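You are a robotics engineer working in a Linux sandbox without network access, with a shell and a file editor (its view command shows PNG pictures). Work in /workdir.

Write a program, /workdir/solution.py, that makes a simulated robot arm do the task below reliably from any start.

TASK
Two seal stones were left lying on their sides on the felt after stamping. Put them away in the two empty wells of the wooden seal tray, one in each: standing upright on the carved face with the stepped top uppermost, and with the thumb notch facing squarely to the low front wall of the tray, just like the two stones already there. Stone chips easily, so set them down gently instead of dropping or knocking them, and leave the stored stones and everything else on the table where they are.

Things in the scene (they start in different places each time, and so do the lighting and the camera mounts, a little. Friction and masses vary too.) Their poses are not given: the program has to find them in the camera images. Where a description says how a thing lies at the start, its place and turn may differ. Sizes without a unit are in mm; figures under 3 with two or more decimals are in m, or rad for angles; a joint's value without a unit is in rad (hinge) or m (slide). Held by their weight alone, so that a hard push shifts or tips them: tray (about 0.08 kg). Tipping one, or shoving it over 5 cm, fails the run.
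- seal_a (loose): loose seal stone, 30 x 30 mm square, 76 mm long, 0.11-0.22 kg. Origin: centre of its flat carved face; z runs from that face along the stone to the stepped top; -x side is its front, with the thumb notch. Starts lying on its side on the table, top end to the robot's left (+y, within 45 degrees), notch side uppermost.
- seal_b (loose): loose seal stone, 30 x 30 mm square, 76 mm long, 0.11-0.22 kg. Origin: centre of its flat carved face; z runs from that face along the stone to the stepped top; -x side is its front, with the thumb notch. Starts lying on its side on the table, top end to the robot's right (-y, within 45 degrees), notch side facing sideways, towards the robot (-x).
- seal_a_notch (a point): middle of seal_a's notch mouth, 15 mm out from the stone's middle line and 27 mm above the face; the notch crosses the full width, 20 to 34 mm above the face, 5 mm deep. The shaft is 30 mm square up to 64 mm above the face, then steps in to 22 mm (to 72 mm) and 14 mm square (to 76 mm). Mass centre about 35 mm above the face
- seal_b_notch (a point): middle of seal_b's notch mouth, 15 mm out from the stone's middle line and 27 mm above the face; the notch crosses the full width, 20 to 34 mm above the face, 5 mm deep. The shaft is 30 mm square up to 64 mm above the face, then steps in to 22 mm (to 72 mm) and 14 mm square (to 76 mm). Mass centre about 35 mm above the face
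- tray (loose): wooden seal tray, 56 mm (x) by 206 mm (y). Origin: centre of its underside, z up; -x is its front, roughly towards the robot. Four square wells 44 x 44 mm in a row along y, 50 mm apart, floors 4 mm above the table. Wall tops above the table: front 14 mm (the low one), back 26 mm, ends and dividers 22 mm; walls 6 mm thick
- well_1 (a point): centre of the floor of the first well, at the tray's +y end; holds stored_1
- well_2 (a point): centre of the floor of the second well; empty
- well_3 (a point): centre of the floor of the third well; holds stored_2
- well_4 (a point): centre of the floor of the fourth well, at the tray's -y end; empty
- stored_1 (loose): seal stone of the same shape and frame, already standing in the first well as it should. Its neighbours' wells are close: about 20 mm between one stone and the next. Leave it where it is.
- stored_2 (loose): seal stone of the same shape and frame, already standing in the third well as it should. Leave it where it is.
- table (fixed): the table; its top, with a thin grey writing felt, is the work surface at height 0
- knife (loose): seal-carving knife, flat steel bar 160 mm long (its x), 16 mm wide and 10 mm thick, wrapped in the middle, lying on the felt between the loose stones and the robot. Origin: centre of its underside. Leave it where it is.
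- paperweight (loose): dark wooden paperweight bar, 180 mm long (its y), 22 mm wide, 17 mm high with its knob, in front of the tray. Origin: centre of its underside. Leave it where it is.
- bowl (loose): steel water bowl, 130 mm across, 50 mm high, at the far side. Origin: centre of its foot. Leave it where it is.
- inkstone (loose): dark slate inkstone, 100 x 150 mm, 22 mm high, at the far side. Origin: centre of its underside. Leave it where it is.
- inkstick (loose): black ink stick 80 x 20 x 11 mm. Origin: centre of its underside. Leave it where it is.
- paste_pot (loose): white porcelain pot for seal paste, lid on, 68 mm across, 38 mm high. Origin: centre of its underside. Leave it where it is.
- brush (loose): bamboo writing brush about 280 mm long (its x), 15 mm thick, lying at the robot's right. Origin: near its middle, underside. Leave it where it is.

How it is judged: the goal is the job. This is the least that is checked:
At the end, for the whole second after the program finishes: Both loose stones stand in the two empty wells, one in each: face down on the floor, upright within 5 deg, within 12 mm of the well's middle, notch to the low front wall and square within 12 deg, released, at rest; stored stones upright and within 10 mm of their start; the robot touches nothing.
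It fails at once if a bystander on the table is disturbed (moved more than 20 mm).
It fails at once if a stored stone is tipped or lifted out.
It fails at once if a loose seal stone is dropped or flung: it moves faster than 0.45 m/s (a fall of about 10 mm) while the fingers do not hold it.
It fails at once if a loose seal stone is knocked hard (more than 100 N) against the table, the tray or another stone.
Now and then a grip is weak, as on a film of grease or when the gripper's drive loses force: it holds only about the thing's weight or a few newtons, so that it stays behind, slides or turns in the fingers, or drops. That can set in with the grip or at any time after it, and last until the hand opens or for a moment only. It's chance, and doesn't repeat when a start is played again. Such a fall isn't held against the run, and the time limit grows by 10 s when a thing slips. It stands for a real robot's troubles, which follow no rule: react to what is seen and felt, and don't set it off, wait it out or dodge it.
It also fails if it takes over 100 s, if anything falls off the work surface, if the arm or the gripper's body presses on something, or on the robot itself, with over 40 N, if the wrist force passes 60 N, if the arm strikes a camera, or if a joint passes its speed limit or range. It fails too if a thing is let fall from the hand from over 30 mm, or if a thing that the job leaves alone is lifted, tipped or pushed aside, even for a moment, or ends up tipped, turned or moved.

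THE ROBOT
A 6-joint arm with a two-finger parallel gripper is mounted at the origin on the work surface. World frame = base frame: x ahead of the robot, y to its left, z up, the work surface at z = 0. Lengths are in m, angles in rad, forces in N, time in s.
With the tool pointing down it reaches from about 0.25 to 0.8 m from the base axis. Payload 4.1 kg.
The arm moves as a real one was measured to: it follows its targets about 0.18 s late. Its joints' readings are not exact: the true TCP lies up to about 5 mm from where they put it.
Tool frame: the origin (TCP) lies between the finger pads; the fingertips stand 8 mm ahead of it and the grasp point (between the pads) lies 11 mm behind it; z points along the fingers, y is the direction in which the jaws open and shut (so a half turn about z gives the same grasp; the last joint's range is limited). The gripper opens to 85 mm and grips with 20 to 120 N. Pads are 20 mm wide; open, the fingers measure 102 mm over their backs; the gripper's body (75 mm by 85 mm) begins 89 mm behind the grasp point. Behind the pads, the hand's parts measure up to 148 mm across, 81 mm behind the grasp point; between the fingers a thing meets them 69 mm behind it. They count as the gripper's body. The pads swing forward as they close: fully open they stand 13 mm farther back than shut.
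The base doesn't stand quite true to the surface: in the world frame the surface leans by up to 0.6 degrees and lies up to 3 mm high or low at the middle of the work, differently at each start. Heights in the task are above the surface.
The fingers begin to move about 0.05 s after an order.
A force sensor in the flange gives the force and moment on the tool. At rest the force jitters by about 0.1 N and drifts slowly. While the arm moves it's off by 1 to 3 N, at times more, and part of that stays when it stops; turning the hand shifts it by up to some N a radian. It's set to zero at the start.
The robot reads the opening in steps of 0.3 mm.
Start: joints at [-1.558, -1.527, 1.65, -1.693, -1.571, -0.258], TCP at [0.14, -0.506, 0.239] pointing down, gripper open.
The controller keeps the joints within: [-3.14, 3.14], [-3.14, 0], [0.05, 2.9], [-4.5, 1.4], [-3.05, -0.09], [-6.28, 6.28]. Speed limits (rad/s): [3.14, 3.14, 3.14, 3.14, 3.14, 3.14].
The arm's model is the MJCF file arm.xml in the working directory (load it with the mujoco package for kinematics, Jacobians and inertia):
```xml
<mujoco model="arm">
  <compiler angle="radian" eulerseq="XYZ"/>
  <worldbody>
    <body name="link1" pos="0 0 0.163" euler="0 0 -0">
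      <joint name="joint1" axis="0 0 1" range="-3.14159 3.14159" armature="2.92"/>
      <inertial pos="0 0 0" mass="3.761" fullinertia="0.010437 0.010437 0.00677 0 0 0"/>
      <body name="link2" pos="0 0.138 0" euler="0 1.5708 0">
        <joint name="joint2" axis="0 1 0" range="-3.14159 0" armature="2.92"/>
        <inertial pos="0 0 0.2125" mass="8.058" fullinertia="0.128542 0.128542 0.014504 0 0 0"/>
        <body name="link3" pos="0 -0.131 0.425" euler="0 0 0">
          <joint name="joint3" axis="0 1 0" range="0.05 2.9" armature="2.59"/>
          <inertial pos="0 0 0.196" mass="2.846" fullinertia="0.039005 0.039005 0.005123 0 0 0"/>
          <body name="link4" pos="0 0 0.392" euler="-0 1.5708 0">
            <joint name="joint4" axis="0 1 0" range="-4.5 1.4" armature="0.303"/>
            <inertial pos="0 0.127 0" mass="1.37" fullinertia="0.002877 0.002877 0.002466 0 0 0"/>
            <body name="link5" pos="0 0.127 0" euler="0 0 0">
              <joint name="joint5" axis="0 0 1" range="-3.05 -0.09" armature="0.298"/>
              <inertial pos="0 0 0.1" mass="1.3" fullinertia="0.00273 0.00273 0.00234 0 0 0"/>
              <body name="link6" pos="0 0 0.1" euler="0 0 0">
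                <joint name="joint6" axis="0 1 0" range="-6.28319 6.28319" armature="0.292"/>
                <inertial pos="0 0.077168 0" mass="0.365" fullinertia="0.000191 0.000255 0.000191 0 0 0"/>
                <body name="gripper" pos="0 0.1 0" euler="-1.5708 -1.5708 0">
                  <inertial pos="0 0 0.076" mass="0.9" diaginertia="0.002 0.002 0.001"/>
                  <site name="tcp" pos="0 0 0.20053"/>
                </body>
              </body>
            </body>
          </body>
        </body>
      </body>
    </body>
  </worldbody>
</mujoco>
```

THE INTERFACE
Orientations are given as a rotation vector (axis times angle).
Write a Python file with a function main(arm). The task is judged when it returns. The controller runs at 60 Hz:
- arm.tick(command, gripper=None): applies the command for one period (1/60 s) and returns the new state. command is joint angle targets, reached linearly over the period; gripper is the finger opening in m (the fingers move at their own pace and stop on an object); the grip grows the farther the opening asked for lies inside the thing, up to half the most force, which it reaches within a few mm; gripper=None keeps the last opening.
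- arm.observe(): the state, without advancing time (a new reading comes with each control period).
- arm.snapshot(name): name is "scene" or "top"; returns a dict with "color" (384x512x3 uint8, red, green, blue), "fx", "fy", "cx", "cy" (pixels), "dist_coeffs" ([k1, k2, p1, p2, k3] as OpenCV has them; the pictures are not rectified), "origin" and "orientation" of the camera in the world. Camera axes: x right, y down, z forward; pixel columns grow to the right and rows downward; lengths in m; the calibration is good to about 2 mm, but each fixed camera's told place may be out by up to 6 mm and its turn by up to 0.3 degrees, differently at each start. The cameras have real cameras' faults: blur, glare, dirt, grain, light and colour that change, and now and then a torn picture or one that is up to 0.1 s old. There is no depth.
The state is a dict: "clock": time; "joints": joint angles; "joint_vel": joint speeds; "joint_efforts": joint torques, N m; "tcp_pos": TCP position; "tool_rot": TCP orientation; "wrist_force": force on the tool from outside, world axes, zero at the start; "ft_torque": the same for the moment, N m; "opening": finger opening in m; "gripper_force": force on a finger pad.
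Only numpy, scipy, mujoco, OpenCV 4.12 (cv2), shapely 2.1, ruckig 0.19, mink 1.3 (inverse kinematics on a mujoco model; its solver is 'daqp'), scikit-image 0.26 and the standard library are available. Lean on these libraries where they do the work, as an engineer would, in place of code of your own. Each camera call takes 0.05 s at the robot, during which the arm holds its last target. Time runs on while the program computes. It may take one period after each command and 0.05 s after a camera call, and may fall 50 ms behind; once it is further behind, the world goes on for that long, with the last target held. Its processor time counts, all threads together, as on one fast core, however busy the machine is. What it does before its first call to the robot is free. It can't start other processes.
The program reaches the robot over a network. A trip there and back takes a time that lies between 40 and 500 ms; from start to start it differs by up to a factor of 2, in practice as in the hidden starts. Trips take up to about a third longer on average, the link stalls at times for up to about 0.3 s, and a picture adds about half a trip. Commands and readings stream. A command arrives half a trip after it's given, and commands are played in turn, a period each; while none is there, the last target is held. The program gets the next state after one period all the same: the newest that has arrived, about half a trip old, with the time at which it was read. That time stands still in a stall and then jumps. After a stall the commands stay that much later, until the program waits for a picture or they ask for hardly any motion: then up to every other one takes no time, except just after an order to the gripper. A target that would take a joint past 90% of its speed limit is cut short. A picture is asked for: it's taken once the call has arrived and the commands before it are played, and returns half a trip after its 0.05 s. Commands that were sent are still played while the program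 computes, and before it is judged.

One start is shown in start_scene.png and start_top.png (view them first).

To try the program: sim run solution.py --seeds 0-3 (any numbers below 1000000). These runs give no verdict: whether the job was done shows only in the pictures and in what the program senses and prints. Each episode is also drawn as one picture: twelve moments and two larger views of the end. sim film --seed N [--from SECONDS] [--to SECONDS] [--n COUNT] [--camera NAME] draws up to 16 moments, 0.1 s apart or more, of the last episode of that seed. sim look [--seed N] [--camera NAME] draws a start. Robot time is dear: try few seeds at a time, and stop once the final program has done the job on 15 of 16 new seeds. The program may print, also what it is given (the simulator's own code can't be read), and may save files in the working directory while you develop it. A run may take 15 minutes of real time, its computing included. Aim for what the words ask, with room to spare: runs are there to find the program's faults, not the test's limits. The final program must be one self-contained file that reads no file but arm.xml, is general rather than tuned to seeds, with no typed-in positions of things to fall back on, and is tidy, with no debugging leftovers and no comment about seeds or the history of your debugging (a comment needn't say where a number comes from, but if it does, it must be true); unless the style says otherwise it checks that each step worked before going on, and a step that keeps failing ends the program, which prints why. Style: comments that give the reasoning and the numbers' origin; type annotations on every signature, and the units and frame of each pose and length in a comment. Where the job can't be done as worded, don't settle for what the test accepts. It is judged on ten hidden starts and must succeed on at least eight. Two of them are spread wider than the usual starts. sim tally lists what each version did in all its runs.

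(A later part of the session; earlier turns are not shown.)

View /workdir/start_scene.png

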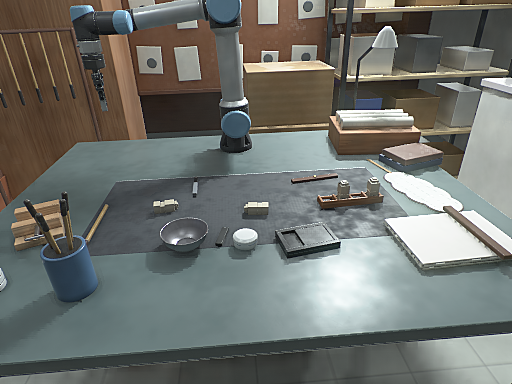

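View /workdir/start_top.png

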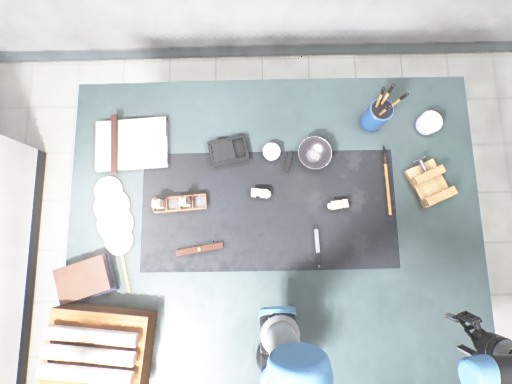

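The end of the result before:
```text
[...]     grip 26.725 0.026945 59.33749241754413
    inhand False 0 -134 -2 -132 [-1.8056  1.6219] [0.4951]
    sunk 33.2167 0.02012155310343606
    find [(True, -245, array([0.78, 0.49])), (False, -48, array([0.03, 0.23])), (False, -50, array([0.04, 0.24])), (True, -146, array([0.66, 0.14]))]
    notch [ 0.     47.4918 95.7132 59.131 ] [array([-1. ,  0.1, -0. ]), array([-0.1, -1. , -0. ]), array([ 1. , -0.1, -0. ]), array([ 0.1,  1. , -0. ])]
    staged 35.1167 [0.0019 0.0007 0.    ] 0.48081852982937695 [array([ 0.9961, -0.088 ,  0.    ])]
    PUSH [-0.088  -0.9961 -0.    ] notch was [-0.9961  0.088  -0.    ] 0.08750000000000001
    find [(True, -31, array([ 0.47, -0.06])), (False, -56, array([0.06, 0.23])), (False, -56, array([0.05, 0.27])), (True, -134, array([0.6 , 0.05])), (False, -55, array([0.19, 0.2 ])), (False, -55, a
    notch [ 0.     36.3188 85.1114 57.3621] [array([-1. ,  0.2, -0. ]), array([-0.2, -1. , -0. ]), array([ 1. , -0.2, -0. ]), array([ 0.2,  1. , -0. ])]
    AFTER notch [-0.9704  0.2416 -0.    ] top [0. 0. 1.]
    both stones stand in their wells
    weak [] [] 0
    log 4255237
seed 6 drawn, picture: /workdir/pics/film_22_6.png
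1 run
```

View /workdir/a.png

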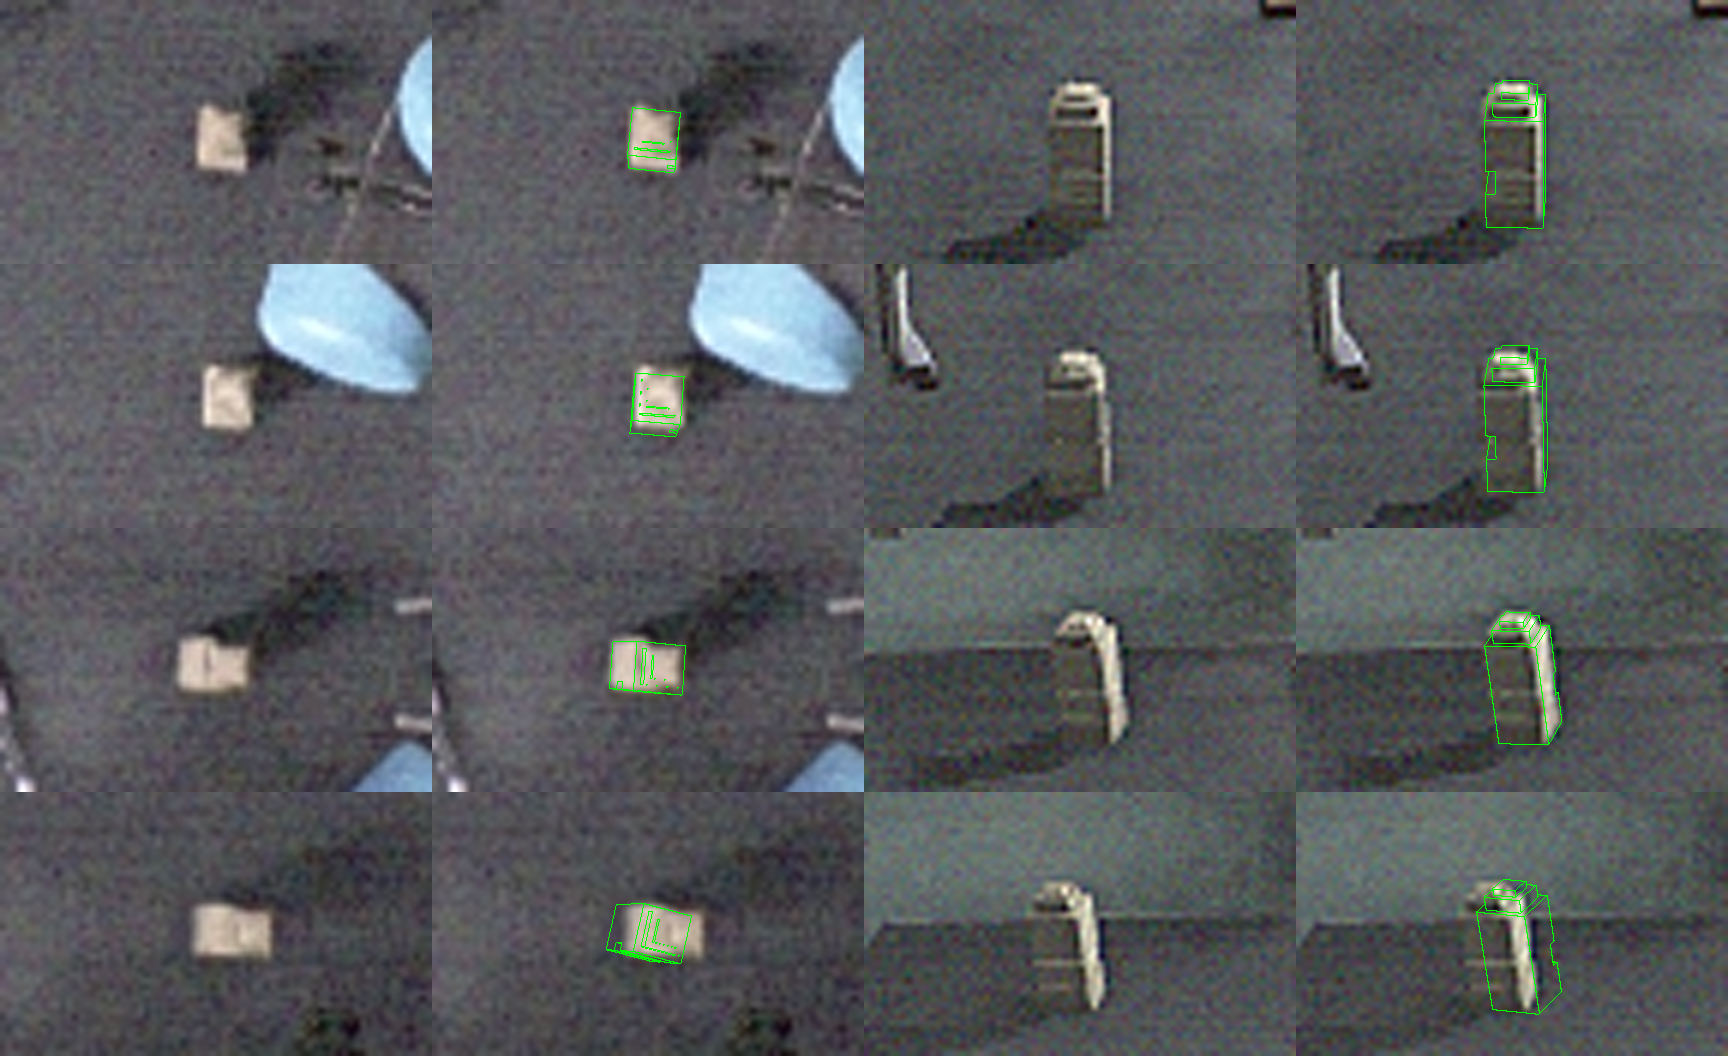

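```bash
cd /workdir; python - <<'E'
exec(open('ed.py').read())
load('src/p4_task.py')
between("            # The search takes all to be 30 mm","        tray = loaded_tray",'''            guesses += [lying(place, axis, 2), lying(place, axis + np.pi, 2)]
            # The search takes all to be 30 mm high, but the bright part of a standing stone is its
            # top, at 70 mm, or with a sunlit side its middle.
            guesses += [standing(place + (self.eyes[0][:2] - place) * extra / self.eyes[0][2], yaw)
                        for extra in (40 * MM, 10 * MM)]
''')
rep('''                return
            if step == MAX_STEPS''','''                error = np.linalg.inv(self.tray @ WELLS[number]) @ stone.pose
                print(f"well {number} filled at {self.robot.state['clock']:.0f} s: "
                      f"{np.hypot(*error[:2, 3]) / MM:.1f} mm off centre, {heading(error[:, 0]) / DEG:+.0f} deg off square")
                return
            if step == MAX_STEPS''')
save()
E
cat > build.py <<'E'
import re,glob
src=''.join(open(f).read() for f in sorted(glob.glob('src/p[0-4]*.py')))
open('dev.py','w').write(src+open('src/spy.py').read())
out=[l for l in src.split('\n') if not re.match(r'''\s*(MARK\(|print\(["'](tray|stone|find|well|grip|sunk|staged|plan|inhand|notch)["'],)''',l)]
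open('solution.py','w').write('\n'.join(out))
E
python build.py; wc solution.py; awk 'length>120{print FILENAME": "NR": "length}' solution.py; sed -n '/^# -* the job/,$p' solution.py
```

```bash
cd /workdir; sed -n '/^# -* the arm/,/^# -* the job/p' solution.py
```

```text
 1486 10650 81334 solution.py
solution.py: 1444: 123
solution.py: 1455: 124
# ---------------------------------------------------------------- the job

NEAR_WELL = 0.32  # m; over this distance the offset of the two frames changes by about 2 mm
HOVER = 22 * MM  # a first grip misjudges the face's height by as much as the cameras are out
MAX_STEPS = 8  # per stone; two are enough when nothing goes wrong


@dataclass(eq=False)
class Stone:
    """A loose stone."""

    pose: Array  # map frame: where it was last seen, or last known to be in the hand
    plainness: float  # by how much its drawing lowered the misfit when it was first found
    seen: bool = True  # whether it has been seen since it was last touched


@dataclass
class Transfer:
    """A planned move of a stone across the felt. The poses are of the hand, in the map frame."""

    opening: float  # m, as the hand comes down
    grasp: Array
    path: list[Array]


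@dataclass
class Option:
    """A candidate for a `Transfer`. The poses are of the hand, in the map frame."""

    cost: float  # roughly in m of extra way
    opening: float  # m
    grasp: Array
    end: Array  # at the staging spot


class Job:
    """The state of the table, and the steps that change it."""

    def __init__(self, arm: Any, kinematics: Kinematics) -> None:
        """Survey the table: the tray, the loose stones and the obstacles."""
        self.arm, self.kinematics = arm, kinematics
        self.robot = Robot(arm, kinematics)
        self.scene_shift = np.zeros(3)  # m: makes the scene camera agree with the top one at the tray
        self.offset = np.zeros(3)  # m: a place in the map frame minus the same place in the arm frame
        self.calibrated = False  # whether the offset has been measured along both x and y
        self.full = list(STORED_WELLS)
        self.stones: list[Stone] = []

        views = [self.view("top", 3), self.view("scene", 3)]
        guess, shift = search_tray(views)
        self.align(views, shift)
        self.tray, result = fit_tray(views, guess, self.full, 8 * MM)  # map frame
        if result.explained.sum() < 0.35:
            raise Failure("the tray cannot be made out")
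        self.align(views, result.slack)
        self.tray_plainness = result.explained.sum()
        top, self.first_scene = views
        self.eyes = [view.pose[:3, 3] for view in views]  # m, map frame
        self.clutter_distance = ndimage.distance_transform_edt(~clutter_map(top)) * CELL
        self.glare = 1 - top.plan(top.headroom, 0)
        # The bowl and the paste pot are the only bystanders tall enough to meet a leaning hand.
        self.round_things = [Solid(standing(find_disc(top, radius, height), 0), (0, 0), radius + 4 * MM, height)
                             for radius, height in ((65 * MM, 50 * MM), (34 * MM, 38 * MM))]
        for place, axis in stone_spots(top, self.search_area(None), 4):
            # At the start a stone has its top to the left and its notch up, or else its top to
            # the right and its notch towards the robot.
            guesses = [lying(place, axis, 0), lying(place, axis + np.pi, 1)]
            pose, result = min((fit_stone(views, guess, 8 * MM) for guess in guesses),
                               key=lambda found: found[1].misfit)
            if result.explained[0] > 0.5:
                self.stones.append(Stone(pose, -result.misfit))
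            if len(self.stones) == len(EMPTY_WELLS):
                return
        raise Failure("the two loose stones cannot be found")

    # ---- what is where

    def to_arm(self, pose: Array) -> Array:
        """A map-frame pose in the arm frame."""
        return moved(pose, -self.offset)

    def to_map(self, pose: Array) -> Array:
        """An arm-frame pose in the map frame."""
        return moved(pose, self.offset)

    def solids(self, without: Stone | None) -> list[Solid]:
        """The obstacles that are known by shape, the tray first, leaving out the stone `without`."""
        others = [self.tray @ WELLS[n] for n in self.full] + [s.pose for s in self.stones if s is not without]
        return [Solid(self.tray, (28 * MM, 103 * MM), 0, 26 * MM), *self.round_things, *map(stone_solid, others)]

    def solid_distance(self, without: Stone | None) -> Array:
        """Distance (m) of every plan cell from the nearest solid."""
        return np.min([solid.gaps(GRID_POINTS) for solid in self.solids(without)], axis=0)

    def room(self, stone: Stone) -> Array:
        """Distance (m) of every plan cell from anything that `stone` should not be put on."""
        return np.minimum(self.clutter_distance, self.solid_distance(stone))

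    def search_area(self, without: Stone | None) -> Array:
        """The plan cells on which the middle of an unknown stone could be."""
        return WORK_AREA & (self.solid_distance(without) > 10 * MM)

    # ---- looking

    def view(self, name: str, frames: int) -> View:
        """A view from the camera `name`, made of several snapshots."""
        shift = self.scene_shift if name == "scene" else np.zeros(3)
        return View([self.arm.snapshot(name) for _ in range(frames)], shift)

    def align(self, views: Sequence[View], shift: Array) -> None:
        """Shift (m) the scene camera, in `views` and from now on."""
        self.scene_shift = self.scene_shift + shift
        views[1].pose[:3, 3] += shift

    def track_tray(self, views: Sequence[View], full: Sequence[int]) -> None:
        """Follow the tray, with stones in the wells `full`, if it has been nudged."""
        tray, result = fit_tray(views, self.tray, full, 2 * MM)
        # The arm's shadows alone move a fit by a mm or two, so the first look stands below that.
        shift = max(np.linalg.norm((tray - self.tray) @ WELLS[n][:, 3]) for n in EMPTY_WELLS)
        if shift > 2.5 * MM and result.explained.sum() > 0.8 * self.tray_plainness:
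            self.tray = tray

    def park_and_look(self, points: Array, towards: Array) -> list[View]:
        """Views of the tray and of `points` (m, map frame), with the empty hand parked out of the
        way on its route to the hand pose `towards` (map frame)."""
        robot = self.robot
        points = np.vstack([points, corners([(self.tray, TRAY[:2])]), apply(self.tray, 80 * MM * Z)])
        self.lift_clear()
        here = robot.hand[:3, 3]
        goal = self.nearer_grasp(self.to_arm(towards))
        upright = hand_pose(goal[:3, 3], -Z, goal[:3, 1])
        places = [np.array([here[0] + dx, here[1] + dy, TRAVEL_HEIGHT + 0.02])
                  for dx, dy in product(np.arange(-0.3, 0.11, 0.05), np.arange(-0.7, 0.31, 0.05))]
        places.sort(key=lambda p: 1.1 * np.linalg.norm(p - here) + np.linalg.norm(p - goal[:3, 3]))
        for place in places:
            # The hand, 148 mm across, rules out most places before the arm need be solved for.
            column = np.c_[place + np.outer(np.linspace(0.04, 0.3, 8), Z), np.full(8, 0.075)]
            if (not 0.3 < np.hypot(*place[:2]) < 0.75 or place[0] < 0.25 or abs(place[1]) > 0.45
                    or any(blocks_view(column, eye, points) for eye in self.eyes)):
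                continue
            hand = moved(upright, place - upright[:3, 3])
            joints = self.kinematics.follow(robot.joints, [hand])
            if joints is None or any(blocks_view(self.kinematics.balls(joints[0]), eye, points) for eye in self.eyes):
                continue
            path = self.route(hand)
            if path is not None:
                robot.move(path, TRAVEL_SPEED)
                robot.settle(20 * MM)
                return [self.view("top", 3), self.view("scene", 1)]
        raise Failure("there is nowhere to park the arm out of the cameras' way")

    def find_on_felt(self, views: Sequence[View], stone: Stone, reach: float) -> Array | None:
        """Pose (map frame) of the stone if it rests within `reach` (m) of its last known place."""
        middle = apply(stone.pose, STONE_MIDDLE)
        yaw = heading(stone.pose[:, 0])
        guesses = [standing(middle, yaw)] if is_upright(stone.pose) else []
        area = self.search_area(stone) & (distance_from(middle) < reach)
        for place, axis in stone_spots(views[0], area, 1 if reach < 0.1 else 2):
            guesses += [lying(place, axis, 2), lying(place, axis + np.pi, 2)]
            # The search takes all to be 30 mm high, but the bright part of a standing stone is its
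            # top, at 70 mm, or with a sunlit side its middle.
            guesses += [standing(place + (self.eyes[0][:2] - place) * extra / self.eyes[0][2], yaw)
                        for extra in (40 * MM, 10 * MM)]
        tray = loaded_tray(self.tray, self.full)
        found = [fit_stone(views, guess, 5 * MM, tray) for guess in guesses]
        # True fits were seen to explain 0.7 or more in the two views together, and a standing
        # stone to be at least 0.23 as plain as a lying one.
        found = [(pose, result) for pose, result in found
                 if result.explained.sum() > 0.55 and -result.misfit > 0.14 * stone.plainness]
        if not found:
            return None
        pose, result = max(found, key=lambda candidate: candidate[1].explained.sum())
        return find_notch(views, pose, result.slack, stone.pose)

    def find_in_well(self, views: Sequence[View], number: int) -> Array | None:
        """Pose (map frame) of the stone that stands in the well `number`, if one does."""
        (pose, result), (_, stored) = (
            fit_stone(views, self.tray @ WELLS[n], 2 * MM, loaded_tray(self.tray, set(self.full) - {n}))
            for n in (number, STORED_WELLS[1]))
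        # The stored stone next door shows how plain and how bright a stone is in this light.
        # Full wells were seen to shine with 0.7 of its brightness or more, empty ones under 0.3.
        present = result.misfit < 0.25 * stored.misfit and result.shine > 0.45 * stored.shine
        return pose if present and np.abs(result.values[:2]).max() < 10 * MM else None

    def locate(self, stone: Stone, reach: float, number: int | None = None) -> None:
        """Look for the stone around its last known place: in the well `number` if that is where it
        was, then on the felt within `reach` (m), then farther."""
        place = stone.pose[:3, 3] * (1, 1, 0)
        if number is not None and np.linalg.norm((self.tray @ WELLS[number])[:3, 3] - place) < 50 * MM:
            following = [other.pose for other in self.stones if other is not stone]
            views = self.park_and_look(place, grasp_lying(following[0], 0) if following else self.robot.hand)
            self.track_tray(views, [*self.full, number])
            pose = self.find_in_well(views, number)
            if pose is not None:
                stone.pose, stone.seen = pose, True
                return
        for radius in (reach, 2 * reach):
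            around = place + 0.5 * min(radius, 0.25) * np.array([X, -X, Y, -Y, Z])
            views = self.park_and_look(around, grasp_upright(standing(place, heading(stone.pose[:, 0]))))
            self.track_tray(views, self.full)
            pose = self.find_on_felt(views, stone, radius)
            if pose is not None:
                stone.pose, stone.seen = pose, True
                return
        raise Failure("the stone is neither in its well nor free on the felt")

    # ---- moving the hand

    def nearer_grasp(self, hand: Array) -> Array:
        """`hand` or its flipped twin: the one that is less of a turn away, unless that would wind
        the last joint so far that half a turn more could reach its limit."""
        def cost(option: Array) -> float:
            """In rad."""
            twist = Rotation.from_matrix(self.robot.hand[:3, :3].T @ option[:3, :3]).as_rotvec()[2]
            return abs(twist) + 10 * max(0.0, abs(self.robot.joints[5] + twist) - 2.6)

        return min((hand, flipped(hand)), key=cost)

    def lift_clear(self) -> None:
        """Raise the empty hand straight up to its travelling height."""
        if self.robot.hand[2, 3] < TRAVEL_HEIGHT - 1 * MM:
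            self.robot.rise(TRAVEL_HEIGHT - self.robot.hand[2, 3])

    def route(self, hand: Array) -> list[Array] | None:
        """A way (arm frame) for the raised, empty hand to above the pose `hand` (arm frame)."""
        start = self.robot.hand
        end = moved(hand, max(0, TRAVEL_HEIGHT - hand[2, 3]) * Z)
        outwards = (start[:3, 3] + end[:3, 3]) * (1, 1, 0)
        # A line that would take the wrist too near the base is bent away from it.
        for bend in (0, 0.08, 0.16):
            path = sweep(start, end, bend * outwards / np.linalg.norm(outwards))
            if self.kinematics.follow(self.robot.joints, path, 0.0) is not None:
                return path
        return None

    def joints_at(self, grasp: Array) -> Array | None:
        """Joint angles (rad) once the raised hand has gone to `grasp` (map frame), if it can."""
        approach = self.route(self.to_arm(grasp))
        if approach is None:
            return None
        joints = self.kinematics.follow(self.robot.solve(approach)[-1], [approach[-1], self.to_arm(grasp)])
        return None if joints is None else joints[-1]

    def carry_from(self, grasp: Array, end: Array, held: Array, solids: Sequence[Solid], room: Array,
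                   margin: float) -> list[Array] | None:
        """`plan_carry` (map frame) for the arm as it will be when the hand has gone to `grasp`."""
        joints = self.joints_at(grasp)
        if joints is None:
            return None

        def reachable(path: list[Array]) -> bool:
            """Every other pose is enough to tell."""
            return self.kinematics.follow(joints, [self.to_arm(hand) for hand in (*path[::2], end)]) is not None

        return plan_carry(solids, room, grasp, end, held, margin, reachable)

    def reach_for(self, grasp: Array, opening: float) -> None:
        """Bring the fingers, at `opening` (m), down around a stone to `grasp` (arm frame)."""
        robot = self.robot
        self.lift_clear()
        robot.opening = opening
        path = self.route(grasp)
        if path is None:
            raise Failure("a stone is out of reach")
        robot.move(path, TRAVEL_SPEED)
        robot.settle(20 * MM)
        robot.move_to(grasp, 0.2)
        robot.settle(2 * MM)

    def pick(self, stone: Stone, grasp: Array, opening: float, lifted: Array) -> None:
        """Grip the stone at `grasp` and raise the hand to `lifted` (both map frame)."""
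        robot = self.robot
        stone.seen = False
        self.reach_for(self.to_arm(grasp), opening)
        if not robot.close():
            robot.release(opening)
            raise Setback("the fingers did not get a firm hold of the stone")
        held = np.linalg.inv(grasp) @ stone.pose
        robot.move_to(self.to_arm(lifted), 0.12, lambda: robot.grip_weakened)
        robot.settle(4 * MM)
        self.check_held(stone, held)
        if robot.grip_weakened:
            # The place it came from is free, and no trip with a failing grip is shorter.
< truncated lines 287-332 >
...aw in yaws[1::2]]
        return choices + [(0.8, grasp_lying(stone.pose, lean * DEG), laid) for lean in (0, 20, -20)]

    def transfer_options(self, stone: Stone, spots: Sequence[tuple[float, Array]]) -> list[Option]:
        """Every reachable grasp with room for the fingers, paired with every staging spot."""
        options, solids = [], self.solids(stone)
        for cost, grasp, attitudes in self.transfer_choices(stone):
            grasp = self.nearer_grasp(grasp)
            gaps = {opening: clearance(solids, [grasp], HAND_POINTS[opening]) for opening in (WIDE, OPEN)}
            opening = WIDE if gaps[WIDE] > min(15 * MM, gaps[OPEN] - 2 * MM) else OPEN
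            if gaps[opening] < 5 * MM or self.joints_at(grasp) is None:
                continue
            held = np.linalg.inv(grasp) @ stone.pose
            for attitude in attitudes:
                hand = attitude @ np.linalg.inv(held)
                # With the jaws across the tray the hand leans along y: the wrist stays clear of
                # the base, and the scene camera sees the stone's tilt face on.
                if abs(hand[:3, 1] @ self.tray[:3, 0]) > 0.9:
                    turns = turn_between(grasp, hand) + turn_between(attitude, self.tray)
                    total = cost + 0.04 * turns + 60 * max(0.0, 20 * MM - gaps[opening])
                    options += [Option(total + spot_cost, opening, grasp, moved(hand, place))
                                for spot_cost, place in spots]
        return options

    def plan_transfer(self, stone: Stone, well: Array) -> Transfer:
        """The best way to stand the stone near the well at `well` (m, map frame)."""
        room, solids = self.room(stone), self.solids(stone)
        options = self.transfer_options(stone, self.staging_spots(stone, well, room))
        dead_ends: Counter[int] = Counter()  # per grasp, so that a hopeless one is soon given up
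        for option in sorted(options, key=lambda option: option.cost):
            if dead_ends[id(option.grasp)] >= 120:
                continue
            held = np.linalg.inv(option.grasp) @ stone.pose
            hand = hovering(option.end, held, 0)
            regrips = ([grasp_low(hand @ held, jaws) for jaws in self.tray[:3, :2].T] if is_upright(hand @ held)
                       else [grasp_lying(hand @ held, 45 * DEG)])
            if clearance(solids, [hand, *regrips], HAND_POINTS[WIDE]) < 18 * MM:
                continue
            if self.kinematics.follow(self.robot.joints, [self.to_arm(hand), self.to_arm(regrips[0])]) is None:
                dead_ends[id(option.grasp)] += 1
                continue
            margin = min(12 * MM, 0.8 * clearance(solids, [option.grasp], HAND_POINTS[STONE_WIDTH]))
            path = self.carry_from(option.grasp, hand, held, solids, room, margin)
            if path is not None:
                return Transfer(option.opening, option.grasp, path)
            dead_ends[id(option.grasp)] += 30
        raise Failure("there is no safe way to pick the stone up and stand it near the tray")

    def square_up(self, stone: Stone, held: Array) -> Array:
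        """Look at the stone in the hand, and if it has turned there, turn the hand until it can be
        set down flat. Returns its pose in the hand frame."""
        robot = self.robot
        claimed = None
        for _ in range(4):
            robot.settle(2 * MM)
            hand = self.to_map(robot.hand)
            self.check_held(stone, held)
            scene = self.view("scene", 2)
            scene.keep_silhouette(self.first_scene, hand[:3, 3])
            seen, turn = fit_in_hand(scene, hand, held, robot.grip_weakened)
            # A stone rights itself from up to 23 degrees, so half of that is harmless.
            if abs(turn) < 12 * DEG:
                break
            # One bad picture must not tilt a good stone, so a second look has to agree.
            if claimed is not None and abs(turn - claimed) < 15 * DEG:
                print(f"the stone has turned {turn / DEG:.0f} degrees in the fingers")
                held, claimed = seen, None
                self.level(stone, held)
            else:
                claimed = turn
        return held

    def level(self, stone: Stone, held: Array) -> None:
        """Turn the hand about its jaw axis until the stone (`held`, hand frame) is upright, or
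        failing that lies level, still above the felt."""
        robot = self.robot
        hand = self.to_map(robot.hand)
        axis, jaws = (hand @ held)[:3, 2], hand[:3, 1]
        tilt = np.arctan2(np.cross(axis, Z) @ jaws, axis[2])
        for quarter in (0, 1, -1):
            landed = hovering(moved(hand, np.zeros(3), (tilt + quarter * 90 * DEG) * jaws), held, 0)
            path = [hovering(pose, held, HOVER) for pose in sweep(hand, landed)]
            # The pictures may be wrong, so the hand only ever goes down by touch.
            path = [moved(pose, max(0.0, hand[2, 3] - pose[2, 3]) * Z) for pose in path]
            if (-landed[2, 2] > np.cos(65 * DEG) and tip_height(landed) > 4 * MM
                    and clearance(self.solids(stone), [*path, landed], HAND_POINTS[OPEN]) > 10 * MM
                    and self.kinematics.follow(robot.joints, [*map(self.to_arm, (*path, landed))], 0.005) is not None):
                robot.move_to(self.to_arm(path[0]), 0.1)
                robot.move([self.to_arm(pose) for pose in path], 0.1, 1.0)
                return

    def set_down(self, stone: Stone, held: Array, trusted: bool) -> None:
        """Lower the stone (`held`, hand frame) onto the felt, let go, and see how it stands.
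        If `held` is `trusted`, what is seen also measures the offset of the two frames."""
        robot = self.robot
        self.check_held(stone, held)
        # A stone that slides in a weak grip gives no contact force, but is down all the same
        # by the time that the fingertips are.
        gap = apply(robot.hand @ held, STONE_POINTS)[:, 2].min()
        contact = robot.touch_down(max(tip_height(robot.hand) - 6 * MM, 1 * MM), gap - 10 * MM)
        robot.release(OPEN)
        expected = robot.hand @ held  # arm frame
        stone.pose = self.to_map(expected)
        if not is_upright(expected):
            return
        expected = standing(expected[:3, 3], heading(expected[:, 0]))
        known = [robot.hand[:3, 1]]  # the jaws leave the stone centred along their own axis
        trusted = trusted and contact is not None
        if trusted and not self.calibrated:
            known += self.centre(expected, known[0])
        stone.pose = self.to_map(expected)
        self.locate(stone, 0.08)
        error = stone.pose[:3, 3] - self.to_map(expected)[:3, 3]
        if turn_between(stone.pose, expected) > 15 * DEG:
            raise Setback("the stone does not stand as it was put")
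        if trusted and np.linalg.norm(error) < 25 * MM:
            self.offset = self.offset + sum((error @ axis) * axis for axis in known) * (1, 1, 0)
            self.calibrated |= len(known) == 2
            stone.pose[:3, :3] = expected[:3, :3]  # the pads squared it better than the cameras see

    def centre(self, stone: Array, jaws: Array) -> list[Array]:
        """Pinch the stone standing at `stone` (arm frame) across the direction `jaws`, so that the
        arm knows its place that way. Returns the direction of the pinch, if the fingers met it."""
        robot = self.robot
        across = np.cross(Z, jaws) / np.hypot(*jaws[:2])
        self.reach_for(self.nearer_grasp(grasp_low(stone, across)), WIDE)
        robot.set_opening(STONE_WIDTH - 1.2 * MM, 0.06)
        robot.wait_until(lambda: robot.state["gripper_force"] > 15 and robot.state["opening"] < STONE_WIDTH, 0.8)
        met = robot.state["gripper_force"] > 2 and robot.state["opening"] < STONE_WIDTH + 0.5 * MM
        robot.release(OPEN)
        return [across] if met else []

    def stage(self, stone: Stone, well: Array) -> None:
        """Stand the stone near the well at `well` (m, map frame)."""
        robot = self.robot
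        plan = self.plan_transfer(stone, well)
        held = np.linalg.inv(plan.grasp) @ stone.pose
        leaning = not is_upright(stone.pose)
        self.pick(stone, plan.grasp, plan.opening, plan.path[0])
        robot.move([self.to_arm(hand) for hand in plan.path], CARRY_SPEED, 1.5, robot.lost_stone)
        self.check_held(stone, held)
        # A stone that may have slid keeps the height at which it was carried.
        robot.move_to(self.to_arm(hovering(plan.path[-1], held, CARRY_HEIGHT if robot.grip_weakened else HOVER)), 0.12)
        seen = self.square_up(stone, held) if leaning else held
        self.set_down(stone, seen, seen is held)

    # ---- putting a stone in its well

    def plan_insertion(self, stone: Stone, number: int) -> Transfer | None:
        """The way from the stone to the tray's edge by the well `number`, if the stone is ready to
        go in. It comes in over the low front wall, or over a free end."""
        well = self.tray @ WELLS[number]
        if not (self.calibrated and is_upright(stone.pose) and np.linalg.norm((well - stone.pose)[:, 3]) < NEAR_WELL):
            return None
        grasp = self.nearer_grasp(grasp_upright(stone.pose))
        solids, room = self.solids(stone), self.room(stone)
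        if clearance(solids, [grasp], HAND_POINTS[OPEN]) < 8 * MM:
            return None
        held = np.linalg.inv(grasp) @ stone.pose
        sides = [-well[:3, 0], -well[:3, 1]] if number == max(WELLS) else [-well[:3, 0]]
        entries = [moved(well @ np.linalg.inv(held), 65 * MM * side) for side in sides]
        for entry in sorted(entries, key=lambda pose: np.linalg.norm((pose - grasp)[:, 3])):
            # The tray's walls are lower than the stone is carried, so only the rest can be met.
            path = self.carry_from(grasp, entry, held, solids[1:], room, 10 * MM)
            if path is not None:
                return Transfer(OPEN, grasp, path)
        return None

    def put_back(self, stone: Stone, held: Array, path: Sequence[Array]) -> None:
        """Set the stone (`held`, hand frame) down again, on the nearest bare felt along the
        hand's `path` (map frame)."""
        robot = self.robot
        self.check_held(stone, held)
        places = np.array([hand[:3, 3] for hand in path])
        here = int(np.linalg.norm(places - self.to_map(robot.hand)[:3, 3], axis=1).argmin())
        bare = np.flatnonzero(lookup(self.room(stone), places[:here + 1]) > 40 * MM)
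        back = int(bare.max(initial=0))
        if back < here:
            # Higher than before, since the stone may now hang lower.
            way = [self.to_arm(moved(hand, 15 * MM * Z)) for hand in path[back:here + 1]][::-1]
            robot.move_to(way[0], 0.12)
            robot.move(way, CARRY_SPEED, 1.5, robot.lost_stone)
        robot.settle(2 * MM)
        self.set_down(stone, held, True)

    def insert(self, stone: Stone, number: int, plan: Transfer) -> None:
        """Take the standing stone from above and lower it into the well `number`."""
        robot, path = self.robot, plan.path
        held = np.linalg.inv(plan.grasp) @ stone.pose
        seated = self.tray @ WELLS[number] @ np.linalg.inv(held)
        self.pick(stone, plan.grasp, plan.opening, path[0])
        robot.move([self.to_arm(hand) for hand in path], CARRY_SPEED, 2.0, lambda: robot.grip_weakened)
        if robot.grip_weakened:  # it may now hang too low to pass over the wall
            self.put_back(stone, held, path)
            raise Setback("the grip weakened on the way to the well")
        above = hovering(seated, held, CARRY_HEIGHT)
        robot.move_to(self.to_arm(moved(above, (path[-1][2, 3] - above[2, 3]) * Z)), 0.15)
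        if path[-1][2, 3] > above[2, 3] + 1 * MM:
            robot.move_to(self.to_arm(above), 0.12)
        robot.settle()
        self.check_held(stone, held)
        floor = above[2, 3] - seated[2, 3]
        contact = robot.touch_down(floor + 6 * MM, floor - 5 * MM)
        # The lowest wall top is 10 mm above the floor; but a stone that has slid lands early too.
        if contact is not None and contact < floor - 7 * MM and not robot.grip_weakened:
            robot.close()
            robot.move_to(self.to_arm(moved(above, 15 * MM * Z)), 0.08)
            self.calibrated = False
            self.put_back(stone, held, [*path, above])
            raise Setback("the stone met something above the well's floor")
        robot.release(44 * MM)  # the pads part by 7 mm a side, and stay within the tray's outline
        stone.pose = self.tray @ WELLS[number]

    def is_seated(self, stone: Stone, number: int) -> bool:
        """Whether the stone stands squarely in the well `number`, by its last known pose."""
        well = self.tray @ WELLS[number]
        return bool(np.linalg.norm(stone.pose[:3, 3] - well[:3, 3]) < 10 * MM and turn_between(stone.pose, well) < 9 * DEG)

    def put_away(self, stone: Stone, number: int) -> None:
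        """Get the stone into the well `number`. Each step is chosen from how the stone was last
        seen, so that a setback only calls for a new look."""
        for step in range(MAX_STEPS + 1):
            if not stone.seen:
                self.locate(stone, 0.2, number)
            if self.is_seated(stone, number):
                error = np.linalg.inv(self.tray @ WELLS[number]) @ stone.pose
                print(f"well {number} filled at {self.robot.state['clock']:.0f} s: "
                      f"{np.hypot(*error[:2, 3]) / MM:.1f} mm off centre, {heading(error[:, 0]) / DEG:+.0f} deg off square")
                return
            if step == MAX_STEPS:
                raise Failure(f"well {number} is still not filled after {MAX_STEPS} steps")
            self.lift_clear()
            plan = self.plan_insertion(stone, number)
            try:
                if plan is None:
                    self.stage(stone, (self.tray @ WELLS[number])[:3, 3])
                else:
                    self.insert(stone, number, plan)
            except Setback as setback:
                print(f"setback at {self.robot.state['clock']:.0f} s: {setback}")

    def run(self) -> None:
        """Fill both wells."""
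        # The inner well goes first: a stone there is in nobody's way. So does the stone nearer
        # the tray, which frees the felt that the other is stood on.
        self.stones.sort(key=lambda stone: np.linalg.norm(stone.pose[:3, 3] - self.tray[:3, 3]))
        for number, stone in zip(EMPTY_WELLS, list(self.stones)):
            self.put_away(stone, number)
            self.stones.remove(stone)
            self.full.append(number)


def main(arm: Any) -> None:
    """Put both stones away, or say why that cannot be done."""
    try:
        Job(arm, Kinematics()).run()
        print("both stones stand in their wells")
    except Failure as failure:
        print(f"stopped: {failure}")
```

```text
# ---------------------------------------------------------------- the arm

PERIOD = 1 / 60
TCP_IN_HAND = pose_of((0, 0, 11 * MM))  # the grasp point lies 11 mm behind the TCP
PAD_HALF_LENGTH, PAD_HALF_WIDTH = 19 * MM, 10 * MM
# Finger openings. The force was measured to rise by about 20 N for each mm inside a stone.
WIDE = 70 * MM  # 20 mm a side, for the summed errors of camera and arm
OPEN = 56 * MM  # 13 mm a side, where the stone's place is better known or room is short
LIGHT = 29.35 * MM  # 12 to 15 N: holds the stone, but lets it slide before it is pressed hard
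FIRM = 25 * MM  # the full 60 N
JOINT_SPEED = 2.4  # rad/s, three quarters of the limit


def hand_boxes(opening: float) -> Array:
    """The hand and wrist (hand frame) at `opening` (m). The sizes are the task's; those it does
    not give, such as the links' widths, are estimates from the pictures."""
    h = opening / 2 / MM
    finger = [(-10, 10, h, h + 7, -46, 19, PAD), (-10, 10, h + 7, h + 22, -50, -24, LINK),
              (-19, 19, 10, h + 32, -89, -46, LINK)]
    mirrored = [(x0, x1, -y1, -y0, *rest) for x0, x1, y0, y1, *rest in finger]
    return boxes(*finger, *mirrored, (-30, 30, -30, 30, -89, -69, LINK),
                 (-38, 38, -43, 43, -190, -89, LINK), (-45, 45, -45, 45, -340, -190, LINK))


def hand_pose(position: Array, along: Array, jaws: Array) -> Array:
    """Pose of the hand at `position` (m), its fingers pointing `along`, its jaws moving along `jaws`."""
    pose = pose_of(position)
    pose[:3, :3] = np.c_[np.cross(jaws, along), jaws, along]
    return pose


def flipped(hand: Array) -> Array:
    """The same grasp with the fingers swapped."""
    return hand @ pose_of(rotvec=np.pi * Z)


def sweep(start: Array, end: Array, bend: Array | None = None, count: int = 9) -> list[Array]:
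    """Poses from `start` to `end`, turning evenly, on a line whose middle is pushed by `bend` (m)."""
    shares = np.linspace(0, 1, count)
    poses = np.tile(np.eye(4), (count, 1, 1))
    poses[:, :3, :3] = Slerp([0, 1], Rotation.from_matrix([start[:3, :3], end[:3, :3]]))(shares).as_matrix()
    poses[:, :3, 3] = start[:3, 3] + np.outer(shares, end[:3, 3] - start[:3, 3])
    if bend is not None:
        poses[:, :3, 3] += np.outer(4 * shares * (1 - shares), bend)
    return list(poses)


class Kinematics:
    """The arm's model."""

    def __init__(self) -> None:
        self.model = mujoco.MjModel.from_xml_path("arm.xml")
        self.configuration = mink.Configuration(self.model)
        self.task = mink.FrameTask("tcp", "site", position_cost=1.0, orientation_cost=0.3)
        self.limits = [mink.ConfigurationLimit(self.model)]

    def hand(self, joints: Array) -> Array:
        """Pose of the hand (arm frame) at `joints` (rad)."""
        self.configuration.update(joints)
        tcp = self.configuration.get_transform_frame_to_world("tcp", "site")
        return tcp.as_matrix() @ np.linalg.inv(TCP_IN_HAND)

    def follow(self, joints: Array, path: Sequence[Array], spare: float = 0.02) -> Array | None:
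        """Joint angles (rad) along the hand poses `path` (arm frame), starting near `joints`;
        None if the arm cannot follow it. A plan keeps `spare` (m) in hand for later corrections."""
        self.configuration.update(joints)
        result = []
        for hand in path:
            self.task.set_target(mink.SE3.from_matrix(hand @ TCP_IN_HAND))
            for _ in range(20):
                step = mink.solve_ik(self.configuration, [self.task], 1.0, "daqp", 1e-7, limits=self.limits)
                size = np.abs(step).max()
                self.configuration.integrate_inplace(step, min(1.0, 0.5 / (size + 1e-12)))
                if size < 3e-3:  # Newton's next step would be about the square of this
                    break
            joints = self.configuration.q
            room = np.minimum(joints - self.model.jnt_range[:, 0], self.model.jnt_range[:, 1] - joints)
            if (np.abs(self.task.compute_error(self.configuration)).max() > 1e-4
                    or room.min() < 0.05 + 6 * spare or self.own_gap(joints) < 0.02 + spare):
                return None
            result.append(joints)
        return np.array(result)

    def balls(self, joints: Array) -> Array:
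        """Balls (x, y, z, radius in m, arm frame) that fill the arm at `joints` (rad): ten each for
        base, upper arm, forearm, two wrist links and the gripper's body, of estimated thickness."""
        self.configuration.update(joints)
        data = self.configuration.data
        origin, axes = data.xpos, data.xmat.reshape(-1, 3, 3)
        tcp, along = data.site_xpos[0], axes[7][:, 2]
        tubes = [(origin[0], origin[1], 0.08), (origin[2], origin[2] + 0.425 * axes[2][:, 2], 0.07),
                 (origin[3], origin[4], 0.065),
                 (origin[4], origin[5] + 0.02 * axes[5][:, 1], 0.06), (origin[5], origin[6], 0.06),
                 (origin[6], tcp - 0.14 * along, 0.05)]
        shares = np.linspace(0, 1, 10)[:, None]
        return np.vstack([np.c_[a + shares * (b - a), np.full(10, radius)] for a, b, radius in tubes])

    def own_gap(self, joints: Array) -> float:
        """Least gap (m) at `joints` (rad) from the wrist and hand to the base and the upper arm,
        or from the wrist to a level 60 mm up, which the least gap allowed makes a stone's height."""
        balls = self.balls(joints)
        near, far = balls[:20, None], balls[30:]
        gaps = np.linalg.norm(near[..., :3] - far[:, :3], axis=2) - near[..., 3] - far[:, 3]
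        return min(gaps.min(), (far[:20, 2] - far[:20, 3]).min() - 60 * MM)


class Robot:
    """Motion and touch. All poses here are of the hand, in the arm frame."""

    def __init__(self, arm: Any, kinematics: Kinematics) -> None:
        self.arm, self.kinematics = arm, kinematics
        self.state = arm.observe()
        self.joints = np.array(self.state["joints"])  # rad, as commanded
        self.hand = self.measured()  # as commanded
        self.opening = OPEN  # m, as commanded
        self.last_touch = self.hand  # as read when the pads last bore on something
        self.gripped_at = 0.0  # m, the opening read when the present grip was made
        self.grip_weakened = False  # whether that grip has since lost force or shifted

    def measured(self) -> Array:
        """The hand's pose by the latest reading."""
        return pose_of(self.state["tcp_pos"], self.state["tool_rot"]) @ np.linalg.inv(TCP_IN_HAND)

    def tick(self) -> None:
        """Send the present targets for one period."""
        self.state = self.arm.tick(self.joints, self.opening)
        if self.state["gripper_force"] > 3:
            self.last_touch = self.measured()
        # A stone that slides towards the fingertips bends them further, which shows in the opening.
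        if self.opening == FIRM and (self.state["gripper_force"] < 45
                                     or abs(self.state["opening"] - self.gripped_at) > 0.5 * MM):
            self.grip_weakened = True

    def wait(self, seconds: float) -> Array:
        """Hold still; returns the mean wrist force (N, arm frame) of that time."""
        forces = []
        for _ in range(round(seconds / PERIOD)):
            self.tick()
            forces.append(self.state["wrist_force"])
        return np.mean(forces, axis=0)

    def wait_until(self, done: Callable[[], bool], seconds: float) -> bool:
        """Hold still until `done`, for at most `seconds`; returns whether it came true."""
        for _ in range(round(seconds / PERIOD)):
            if done():
                return True
            self.tick()
        return done()

    def settle(self, tolerance: float = 0.7 * MM) -> None:
        """Wait until the lagging arm is within `tolerance` (m) of its target."""
        def arrived() -> bool:
            """Turns are counted by what they do 50 mm from the grasp point."""
            now = self.measured()
            return np.linalg.norm(now[:3, 3] - self.hand[:3, 3]) + 0.05 * turn_between(now, self.hand) < tolerance

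        if not self.wait_until(arrived, 2.5):
            raise Failure("the arm does not reach its target")

    def solve(self, path: Sequence[Array]) -> Array:
        """Joint angles (rad) along `path`."""
        joints = self.kinematics.follow(self.joints, path, 0.0)
        if joints is None:
            raise Failure("the hand's path is out of the arm's reach")
        return joints

    def move(self, path: Sequence[Array], speed: float, turn_rate: float = 2.0,
             stop_if: Callable[[], bool] | None = None) -> None:
        """Run along `path` at up to `speed` (m/s) and `turn_rate` (rad/s), from rest to rest,
        braking on the path as soon as `stop_if` comes true."""
        joints = self.solve(path)
        # The path is measured in seconds at full speed, and ruckig ramps up to that and down again.
        spans = [max(np.linalg.norm(b[:3, 3] - a[:3, 3]) / speed, turn_between(a, b) / turn_rate,
                     np.abs(change).max() / JOINT_SPEED, 1e-4)
                 for a, b, change in zip(path, path[1:], np.diff(joints, axis=0))]
        curve = CubicSpline(np.r_[0, np.cumsum(spans)], joints)
        timer, order, step = ruckig.Ruckig(1, PERIOD), ruckig.InputParameter(1), ruckig.OutputParameter(1)
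        order.target_position = [sum(spans)]
        order.max_velocity, order.max_acceleration, order.max_jerk = [1.0], [4.0], [40.0]
        running = True
        while running:
            running = timer.update(order, step) == ruckig.Result.Working
            step.pass_to_input(order)
            self.joints = curve(np.clip(step.new_position[0], 0, sum(spans)))
            self.tick()
            if stop_if is not None and stop_if():
                order.control_interface = ruckig.ControlInterface.Velocity
        self.hand = self.kinematics.hand(self.joints)

    def move_to(self, hand: Array, speed: float, stop_if: Callable[[], bool] | None = None) -> None:
        """Go straight to the pose `hand` at up to `speed` (m/s), unless `stop_if` comes true."""
        self.move(sweep(self.hand, hand, count=5), speed, stop_if=stop_if)

    def rise(self, height: float, speed: float = 0.3) -> None:
        """Go straight up by `height` (m)."""
        self.move_to(moved(self.hand, height * Z), speed)

    def touch_down(self, depth: float, slow_from: float) -> float | None:
        """Sink with a light grip until the stone is borne from below; returns how far (m) down
        that was, or None if it was not within `depth` (m). The pace halves at `slow_from` (m)."""
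        self.set_opening(LIGHT, 0.03)
        self.wait_until(lambda: self.state["gripper_force"] < 25, 0.7)
        baseline = self.wait(0.1)[2]
        start = self.hand[2, 3]
        # A hand that leans far over may not get all the way down for its own wrist.
        while depth > 4 * MM and self.kinematics.follow(self.joints, [moved(self.hand, -depth * Z)], 0.0) is None:
            depth -= 3 * MM
        depths = np.linspace(0, depth, 4)
        curve = CubicSpline(depths, self.solve([moved(self.hand, -d * Z) for d in depths]))
        sunk = 0.0
        for _ in range(round((depth / (3 * MM) + 3) / PERIOD)):
            reached = start - self.measured()[2, 3]
            # Slow motion was seen to put the reading off by up to 1.4 N.
            touching = self.state["wrist_force"][2] - baseline > 3.5
            if touching:
                # The target has run ahead by the delay; taking that back takes the load off.
                sunk = min(sunk, reached + 0.3 * MM)
            else:
                # The target never leads the reading by more than 0.45 s of travel, about the usual
                # delay, so a stalled link cannot drive the stone far into whatever it meets.
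                speed = 13 * MM if sunk < slow_from else 7 * MM
                sunk = min(sunk + speed * PERIOD, depth, max(sunk, reached + 0.45 * speed))
            self.joints = curve(sunk)
            if touching:
                # In a true contact the commands under way raise the force further, to 10 N or more.
                loads = [self.wait(3 * PERIOD)[2] - baseline for _ in range(5)]
                touching = max(loads) > 6 or min(loads) > 3
            if touching or reached > depth - 0.3 * MM:
                self.hand = self.kinematics.hand(self.joints)
                return reached if touching else None
            self.tick()
        raise Failure("the arm does not sink as it is told")

    def set_opening(self, opening: float, rate: float) -> None:
        """Ramp the fingers' target to `opening` (m) at `rate` (m/s)."""
        count = max(1, round(abs(opening - self.opening) / rate / PERIOD))
        for self.opening in np.linspace(self.opening, opening, count + 1)[1:]:
            self.tick()

    def close(self) -> bool:
        """Grip firmly; returns whether the fingers bear on something as wide as a stone."""
        self.set_opening(FIRM, 0.07)
        self.wait_until(lambda: self.state["gripper_force"] > 50, 0.9)
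        self.wait(0.12)
        self.gripped_at, self.grip_weakened = self.state["opening"], False
        return self.state["gripper_force"] > 45 and self.gripped_at < STONE_WIDTH

    def release(self, opening: float) -> None:
        """Open the fingers to `opening` (m), and wait until they are clear of the stone."""
        self.set_opening(opening, 0.08)
        if not self.wait_until(lambda: self.state["opening"] > opening - 8 * MM, 1.5):
            raise Failure("the gripper does not open")

    def lost_stone(self) -> bool:
        """Whether firmly closed fingers have nothing between them."""
        return self.state["gripper_force"] < 10 and self.state["opening"] < FIRM + 1 * MM


# ---------------------------------------------------------------- planning (map frame)

CARRY_HEIGHT = 29 * MM  # of a stone's lowest point: over the 22 mm dividers, yet a short fall
TRAVEL_HEIGHT = 0.14  # m, of the empty grasp point: the fingertips pass 40 mm over a stored stone
TRAVEL_SPEED, CARRY_SPEED = 0.6, 0.22  # m/s; a stone that slips out this slowly stays near
TIP_CLEARANCE = 9 * MM  # the felt's height is off by up to 3 mm, its lean and the arm add more
UPRIGHT_GRIP = 53 * MM  # above the face: the pads cover the shaft from the notch to the step


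def skin(shape: Array) -> Array:
    """Points (m, the shape's frame) about 12 mm apart on the boxes, or 30 mm on large ones."""
    points = []
    for box in shape:
        spans = box[:6].reshape(3, 2)
        pitch = 30 * MM if np.ptp(spans, axis=1).min() > 50 * MM else 12 * MM
        grid = np.array(list(product(*[np.linspace(a, b, int((b - a) / pitch) + 2) for a, b in spans])))
        points.append(grid[np.isclose(grid[:, :, None], spans).any(axis=(1, 2))])
    return np.vstack(points)


STONE_POINTS = skin(boxes((-15, 15, -15, 15, 0, 76, STONE_SKIN)))
HAND_POINTS = {opening: skin(hand_boxes(opening)) for opening in (WIDE, OPEN, STONE_WIDTH)}


@dataclass
class Solid:
    """An obstacle: a rounded rectangle in plan, standing on the table."""

    pose: Array  # map frame
    half: tuple[float, float]  # m, half sizes of the rectangle
    radius: float  # m, added all round
    height: float  # m

    def gaps(self, points: Array) -> Array:
        """Distance (m) of each point (m, map frame) from the obstacle."""
        local = (points[..., :2] - self.pose[:2, 3]) @ self.pose[:2, :2]
        aside = np.maximum(np.abs(local) - self.half, 0)
        return np.hypot(np.maximum(np.hypot(aside[..., 0], aside[..., 1]) - self.radius, 0),
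                        np.maximum(points[..., 2] - self.height, 0))


def stone_solid(stone: Array) -> Solid:
    """The obstacle that a resting stone (pose in the map frame) makes."""
    if is_upright(stone):
        return Solid(stone, (15 * MM, 15 * MM), 0, stone[2, 3] + 76 * MM)
    return Solid(standing(apply(stone, 38 * MM * Z), heading(stone[:, 2])), (38 * MM, 15 * MM), 0, STONE_WIDTH)


def clearance(solids: Sequence[Solid], poses: Sequence[Array], points: Array) -> float:
    """Least gap (m) to the solids of `points` (m) carried through `poses` (map frame)."""
    cloud = np.vstack([apply(pose, points) for pose in poses])
    cloud = cloud[cloud[:, 2] < 0.12]  # nothing on the table is taller than 80 mm
    return min(float(solid.gaps(cloud).min(initial=0.04)) for solid in solids)


def lookup(grid: Array, points: Array) -> Array:
    """Values of a plan grid under points (m, map frame)."""
    cells = np.clip(np.rint((points[..., :2] - GRID_ORIGIN) / CELL), 0, np.array(grid.shape) - 1).astype(int)
    return grid[cells[..., 0], cells[..., 1]]


def grasp_lying(stone: Array, lean: float) -> Array:
    """Hand pose (map frame) on a lying stone, leaning by `lean` (rad) towards its top."""
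    axis = stone[:3, 2]
    # Only the front half of a pad meets the stone. Its middle, 9 mm beyond the grasp point,
    # goes 43 mm from the face: near the mass centre, and just clear of the notch.
    place = apply(stone, (43 * MM + 9 * MM * np.sin(lean)) * Z)
    hand = hand_pose(place, -np.cos(lean) * Z - np.sin(lean) * axis, np.cross(Z, axis))
    return moved(hand, (TIP_CLEARANCE - tip_height(hand)) * Z)


def grasp_upright(stone: Array) -> Array:
    """Hand pose (map frame) straight above a standing stone, on its front and back. In a well
    the fingers then miss the neighbours, which stand at its sides."""
    return hand_pose(apply(stone, UPRIGHT_GRIP * Z), -Z, stone[:3, 0])


def grasp_low(stone: Array, jaws: Array) -> Array:
    """Hand pose straight above a standing stone, in the frame of its pose `stone`, with the jaws
    along `jaws`. The fingertips are 17 mm above the felt, where a push slides it without tipping."""
    return hand_pose(stone[:3, 3] + 36 * MM * Z, -Z, jaws)


def hovering(hand: Array, held: Array, height: float) -> Array:
    """`hand` raised or lowered so that the stone it holds (`held`, hand frame) is `height` (m)
    clear of the felt."""
    return moved(hand, (height - apply(hand @ held, STONE_POINTS)[:, 2].min()) * Z)


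def tip_height(hand: Array) -> float:
    """Height (m) of the lowest corner of the pads, in the frame of the pose `hand`."""
    return hand[2, 3] - PAD_HALF_LENGTH * abs(hand[2, 2]) - PAD_HALF_WIDTH * abs(hand[2, 0])


def plan_carry(solids: Sequence[Solid], elbow_room: Array, start: Array, end: Array, held: Array,
               margin: float, reachable: Callable[[list[Array]], bool]) -> list[Array] | None:
    """Hand poses (map frame) that carry a stone from above the hand pose `start` to above `end`.

    `held` is the stone's pose in the hand frame, `margin` (m) the least gap to a solid, and
    `reachable` tells whether the arm can follow a way. The way is kept low and over bare felt
    (`elbow_room`, m), where a slip does the least harm."""
    stone_points = apply(held, STONE_POINTS)
    across = np.cross(Z, end[:3, 3] - start[:3, 3])
    across /= np.linalg.norm(across) + 1e-9
    options = []
    for bend in (0, 0.03, -0.03, 0.06, -0.06, 0.1, -0.1, 0.15, -0.15):
        path = sweep(start, end, bend * across, 17)
        places = np.array([hand[:3, 3] for hand in path])
        lengths = np.linalg.norm(np.diff(places[:, :2], axis=0), axis=1)
        exposed = np.clip(1 - lookup(elbow_room, places[1:]) / 0.06, 0, 1)
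        options += [(lengths @ (1 + 2 * exposed) + 12 * height, bend, height, path)
                    for height in (CARRY_HEIGHT, 0.05, 0.07, 0.1)]
    points = np.vstack([HAND_POINTS[STONE_WIDTH], stone_points])
    out_of_reach = set()
    for _, bend, height, path in sorted(options, key=lambda option: option[0]):
        if bend in out_of_reach:  # a few cm of height would not change that
            continue
        path = [hovering(hand, held, height) for hand in path]
        if clearance(solids, path[1:-1], points) >= margin:
            if reachable(path):
                return path
            out_of_reach.add(bend)
    return None


def fit_in_hand(scene: View, hand: Array, held: Array, suspect: bool) -> tuple[Array, float]:
    """The pose (hand frame) in which a stone's silhouette shows it to be held, and by how much
    (rad) it has turned from `held`. Between flat pads it can only slide, and turn about the jaw
    axis. `hand` is in the map frame; `suspect` says that the grip was felt to weaken."""
    fingers = hand_boxes(STONE_WIDTH)[[0, 3]]
    pivot = pose_of((0, 0, 9 * MM))  # the middle of the part of the pads that grips

    def slipped(v: Array) -> Array:
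        """`held` turned by v[0] (rad) and slid by v[1:] (m)."""
        return pivot @ pose_of((v[1], 0, v[2]), v[0] * Y) @ np.linalg.inv(pivot) @ held

    def attempt(turn: float) -> Fit:
        """A fit that starts from `turn` (rad)."""
        return fit([scene], lambda v: [(hand @ slipped(v), STONE), (hand, fingers)], (6 * DEG, 2 * MM, 2 * MM),
                   (1.0, 5 * MM, 5 * MM), 5 * MM, blurs=(3, 2, 1.5, 1, 1), start=np.array([turn, 0, 0]), margin=8)

    best = attempt(0)
    # A fit only finds turns near its start, so wider ones need starts of their own.
    rival = min((attempt(turn * DEG) for turn in (-80, -40, 40, 80)), key=lambda result: result.misfit)
    # Misfits are negative. Unless the grip was felt to weaken, a wide turn must be plain to see.
    # Beyond 120 degrees a fit has only swapped the stone's two ends.
    if rival.misfit < min(best.misfit, -10) * (1.1 if suspect else 1.4) and abs(rival.values[0]) < 120 * DEG:
        best = rival
    return slipped(best.values), float(best.values[0])


def blocks_view(balls: Array, eye: Array, points: Array) -> bool:
    """Whether any ball (x, y, z, radius in m) hides any of `points` (m) from `eye` (m)."""
    sight = points - eye
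    distance = np.linalg.norm(sight, axis=1)
    offsets = balls[:, :3] - eye
    along = np.clip(offsets @ (sight / distance[:, None]).T, 0, distance)
    # |offset - along * direction|^2, with `along` clipped to the stretch between eye and point
    miss = (offsets ** 2).sum(1)[:, None] - 2 * along * (offsets @ (sight / distance[:, None]).T) + along ** 2
    return bool((miss < balls[:, 3:] ** 2).any())


# ---------------------------------------------------------------- the job
```

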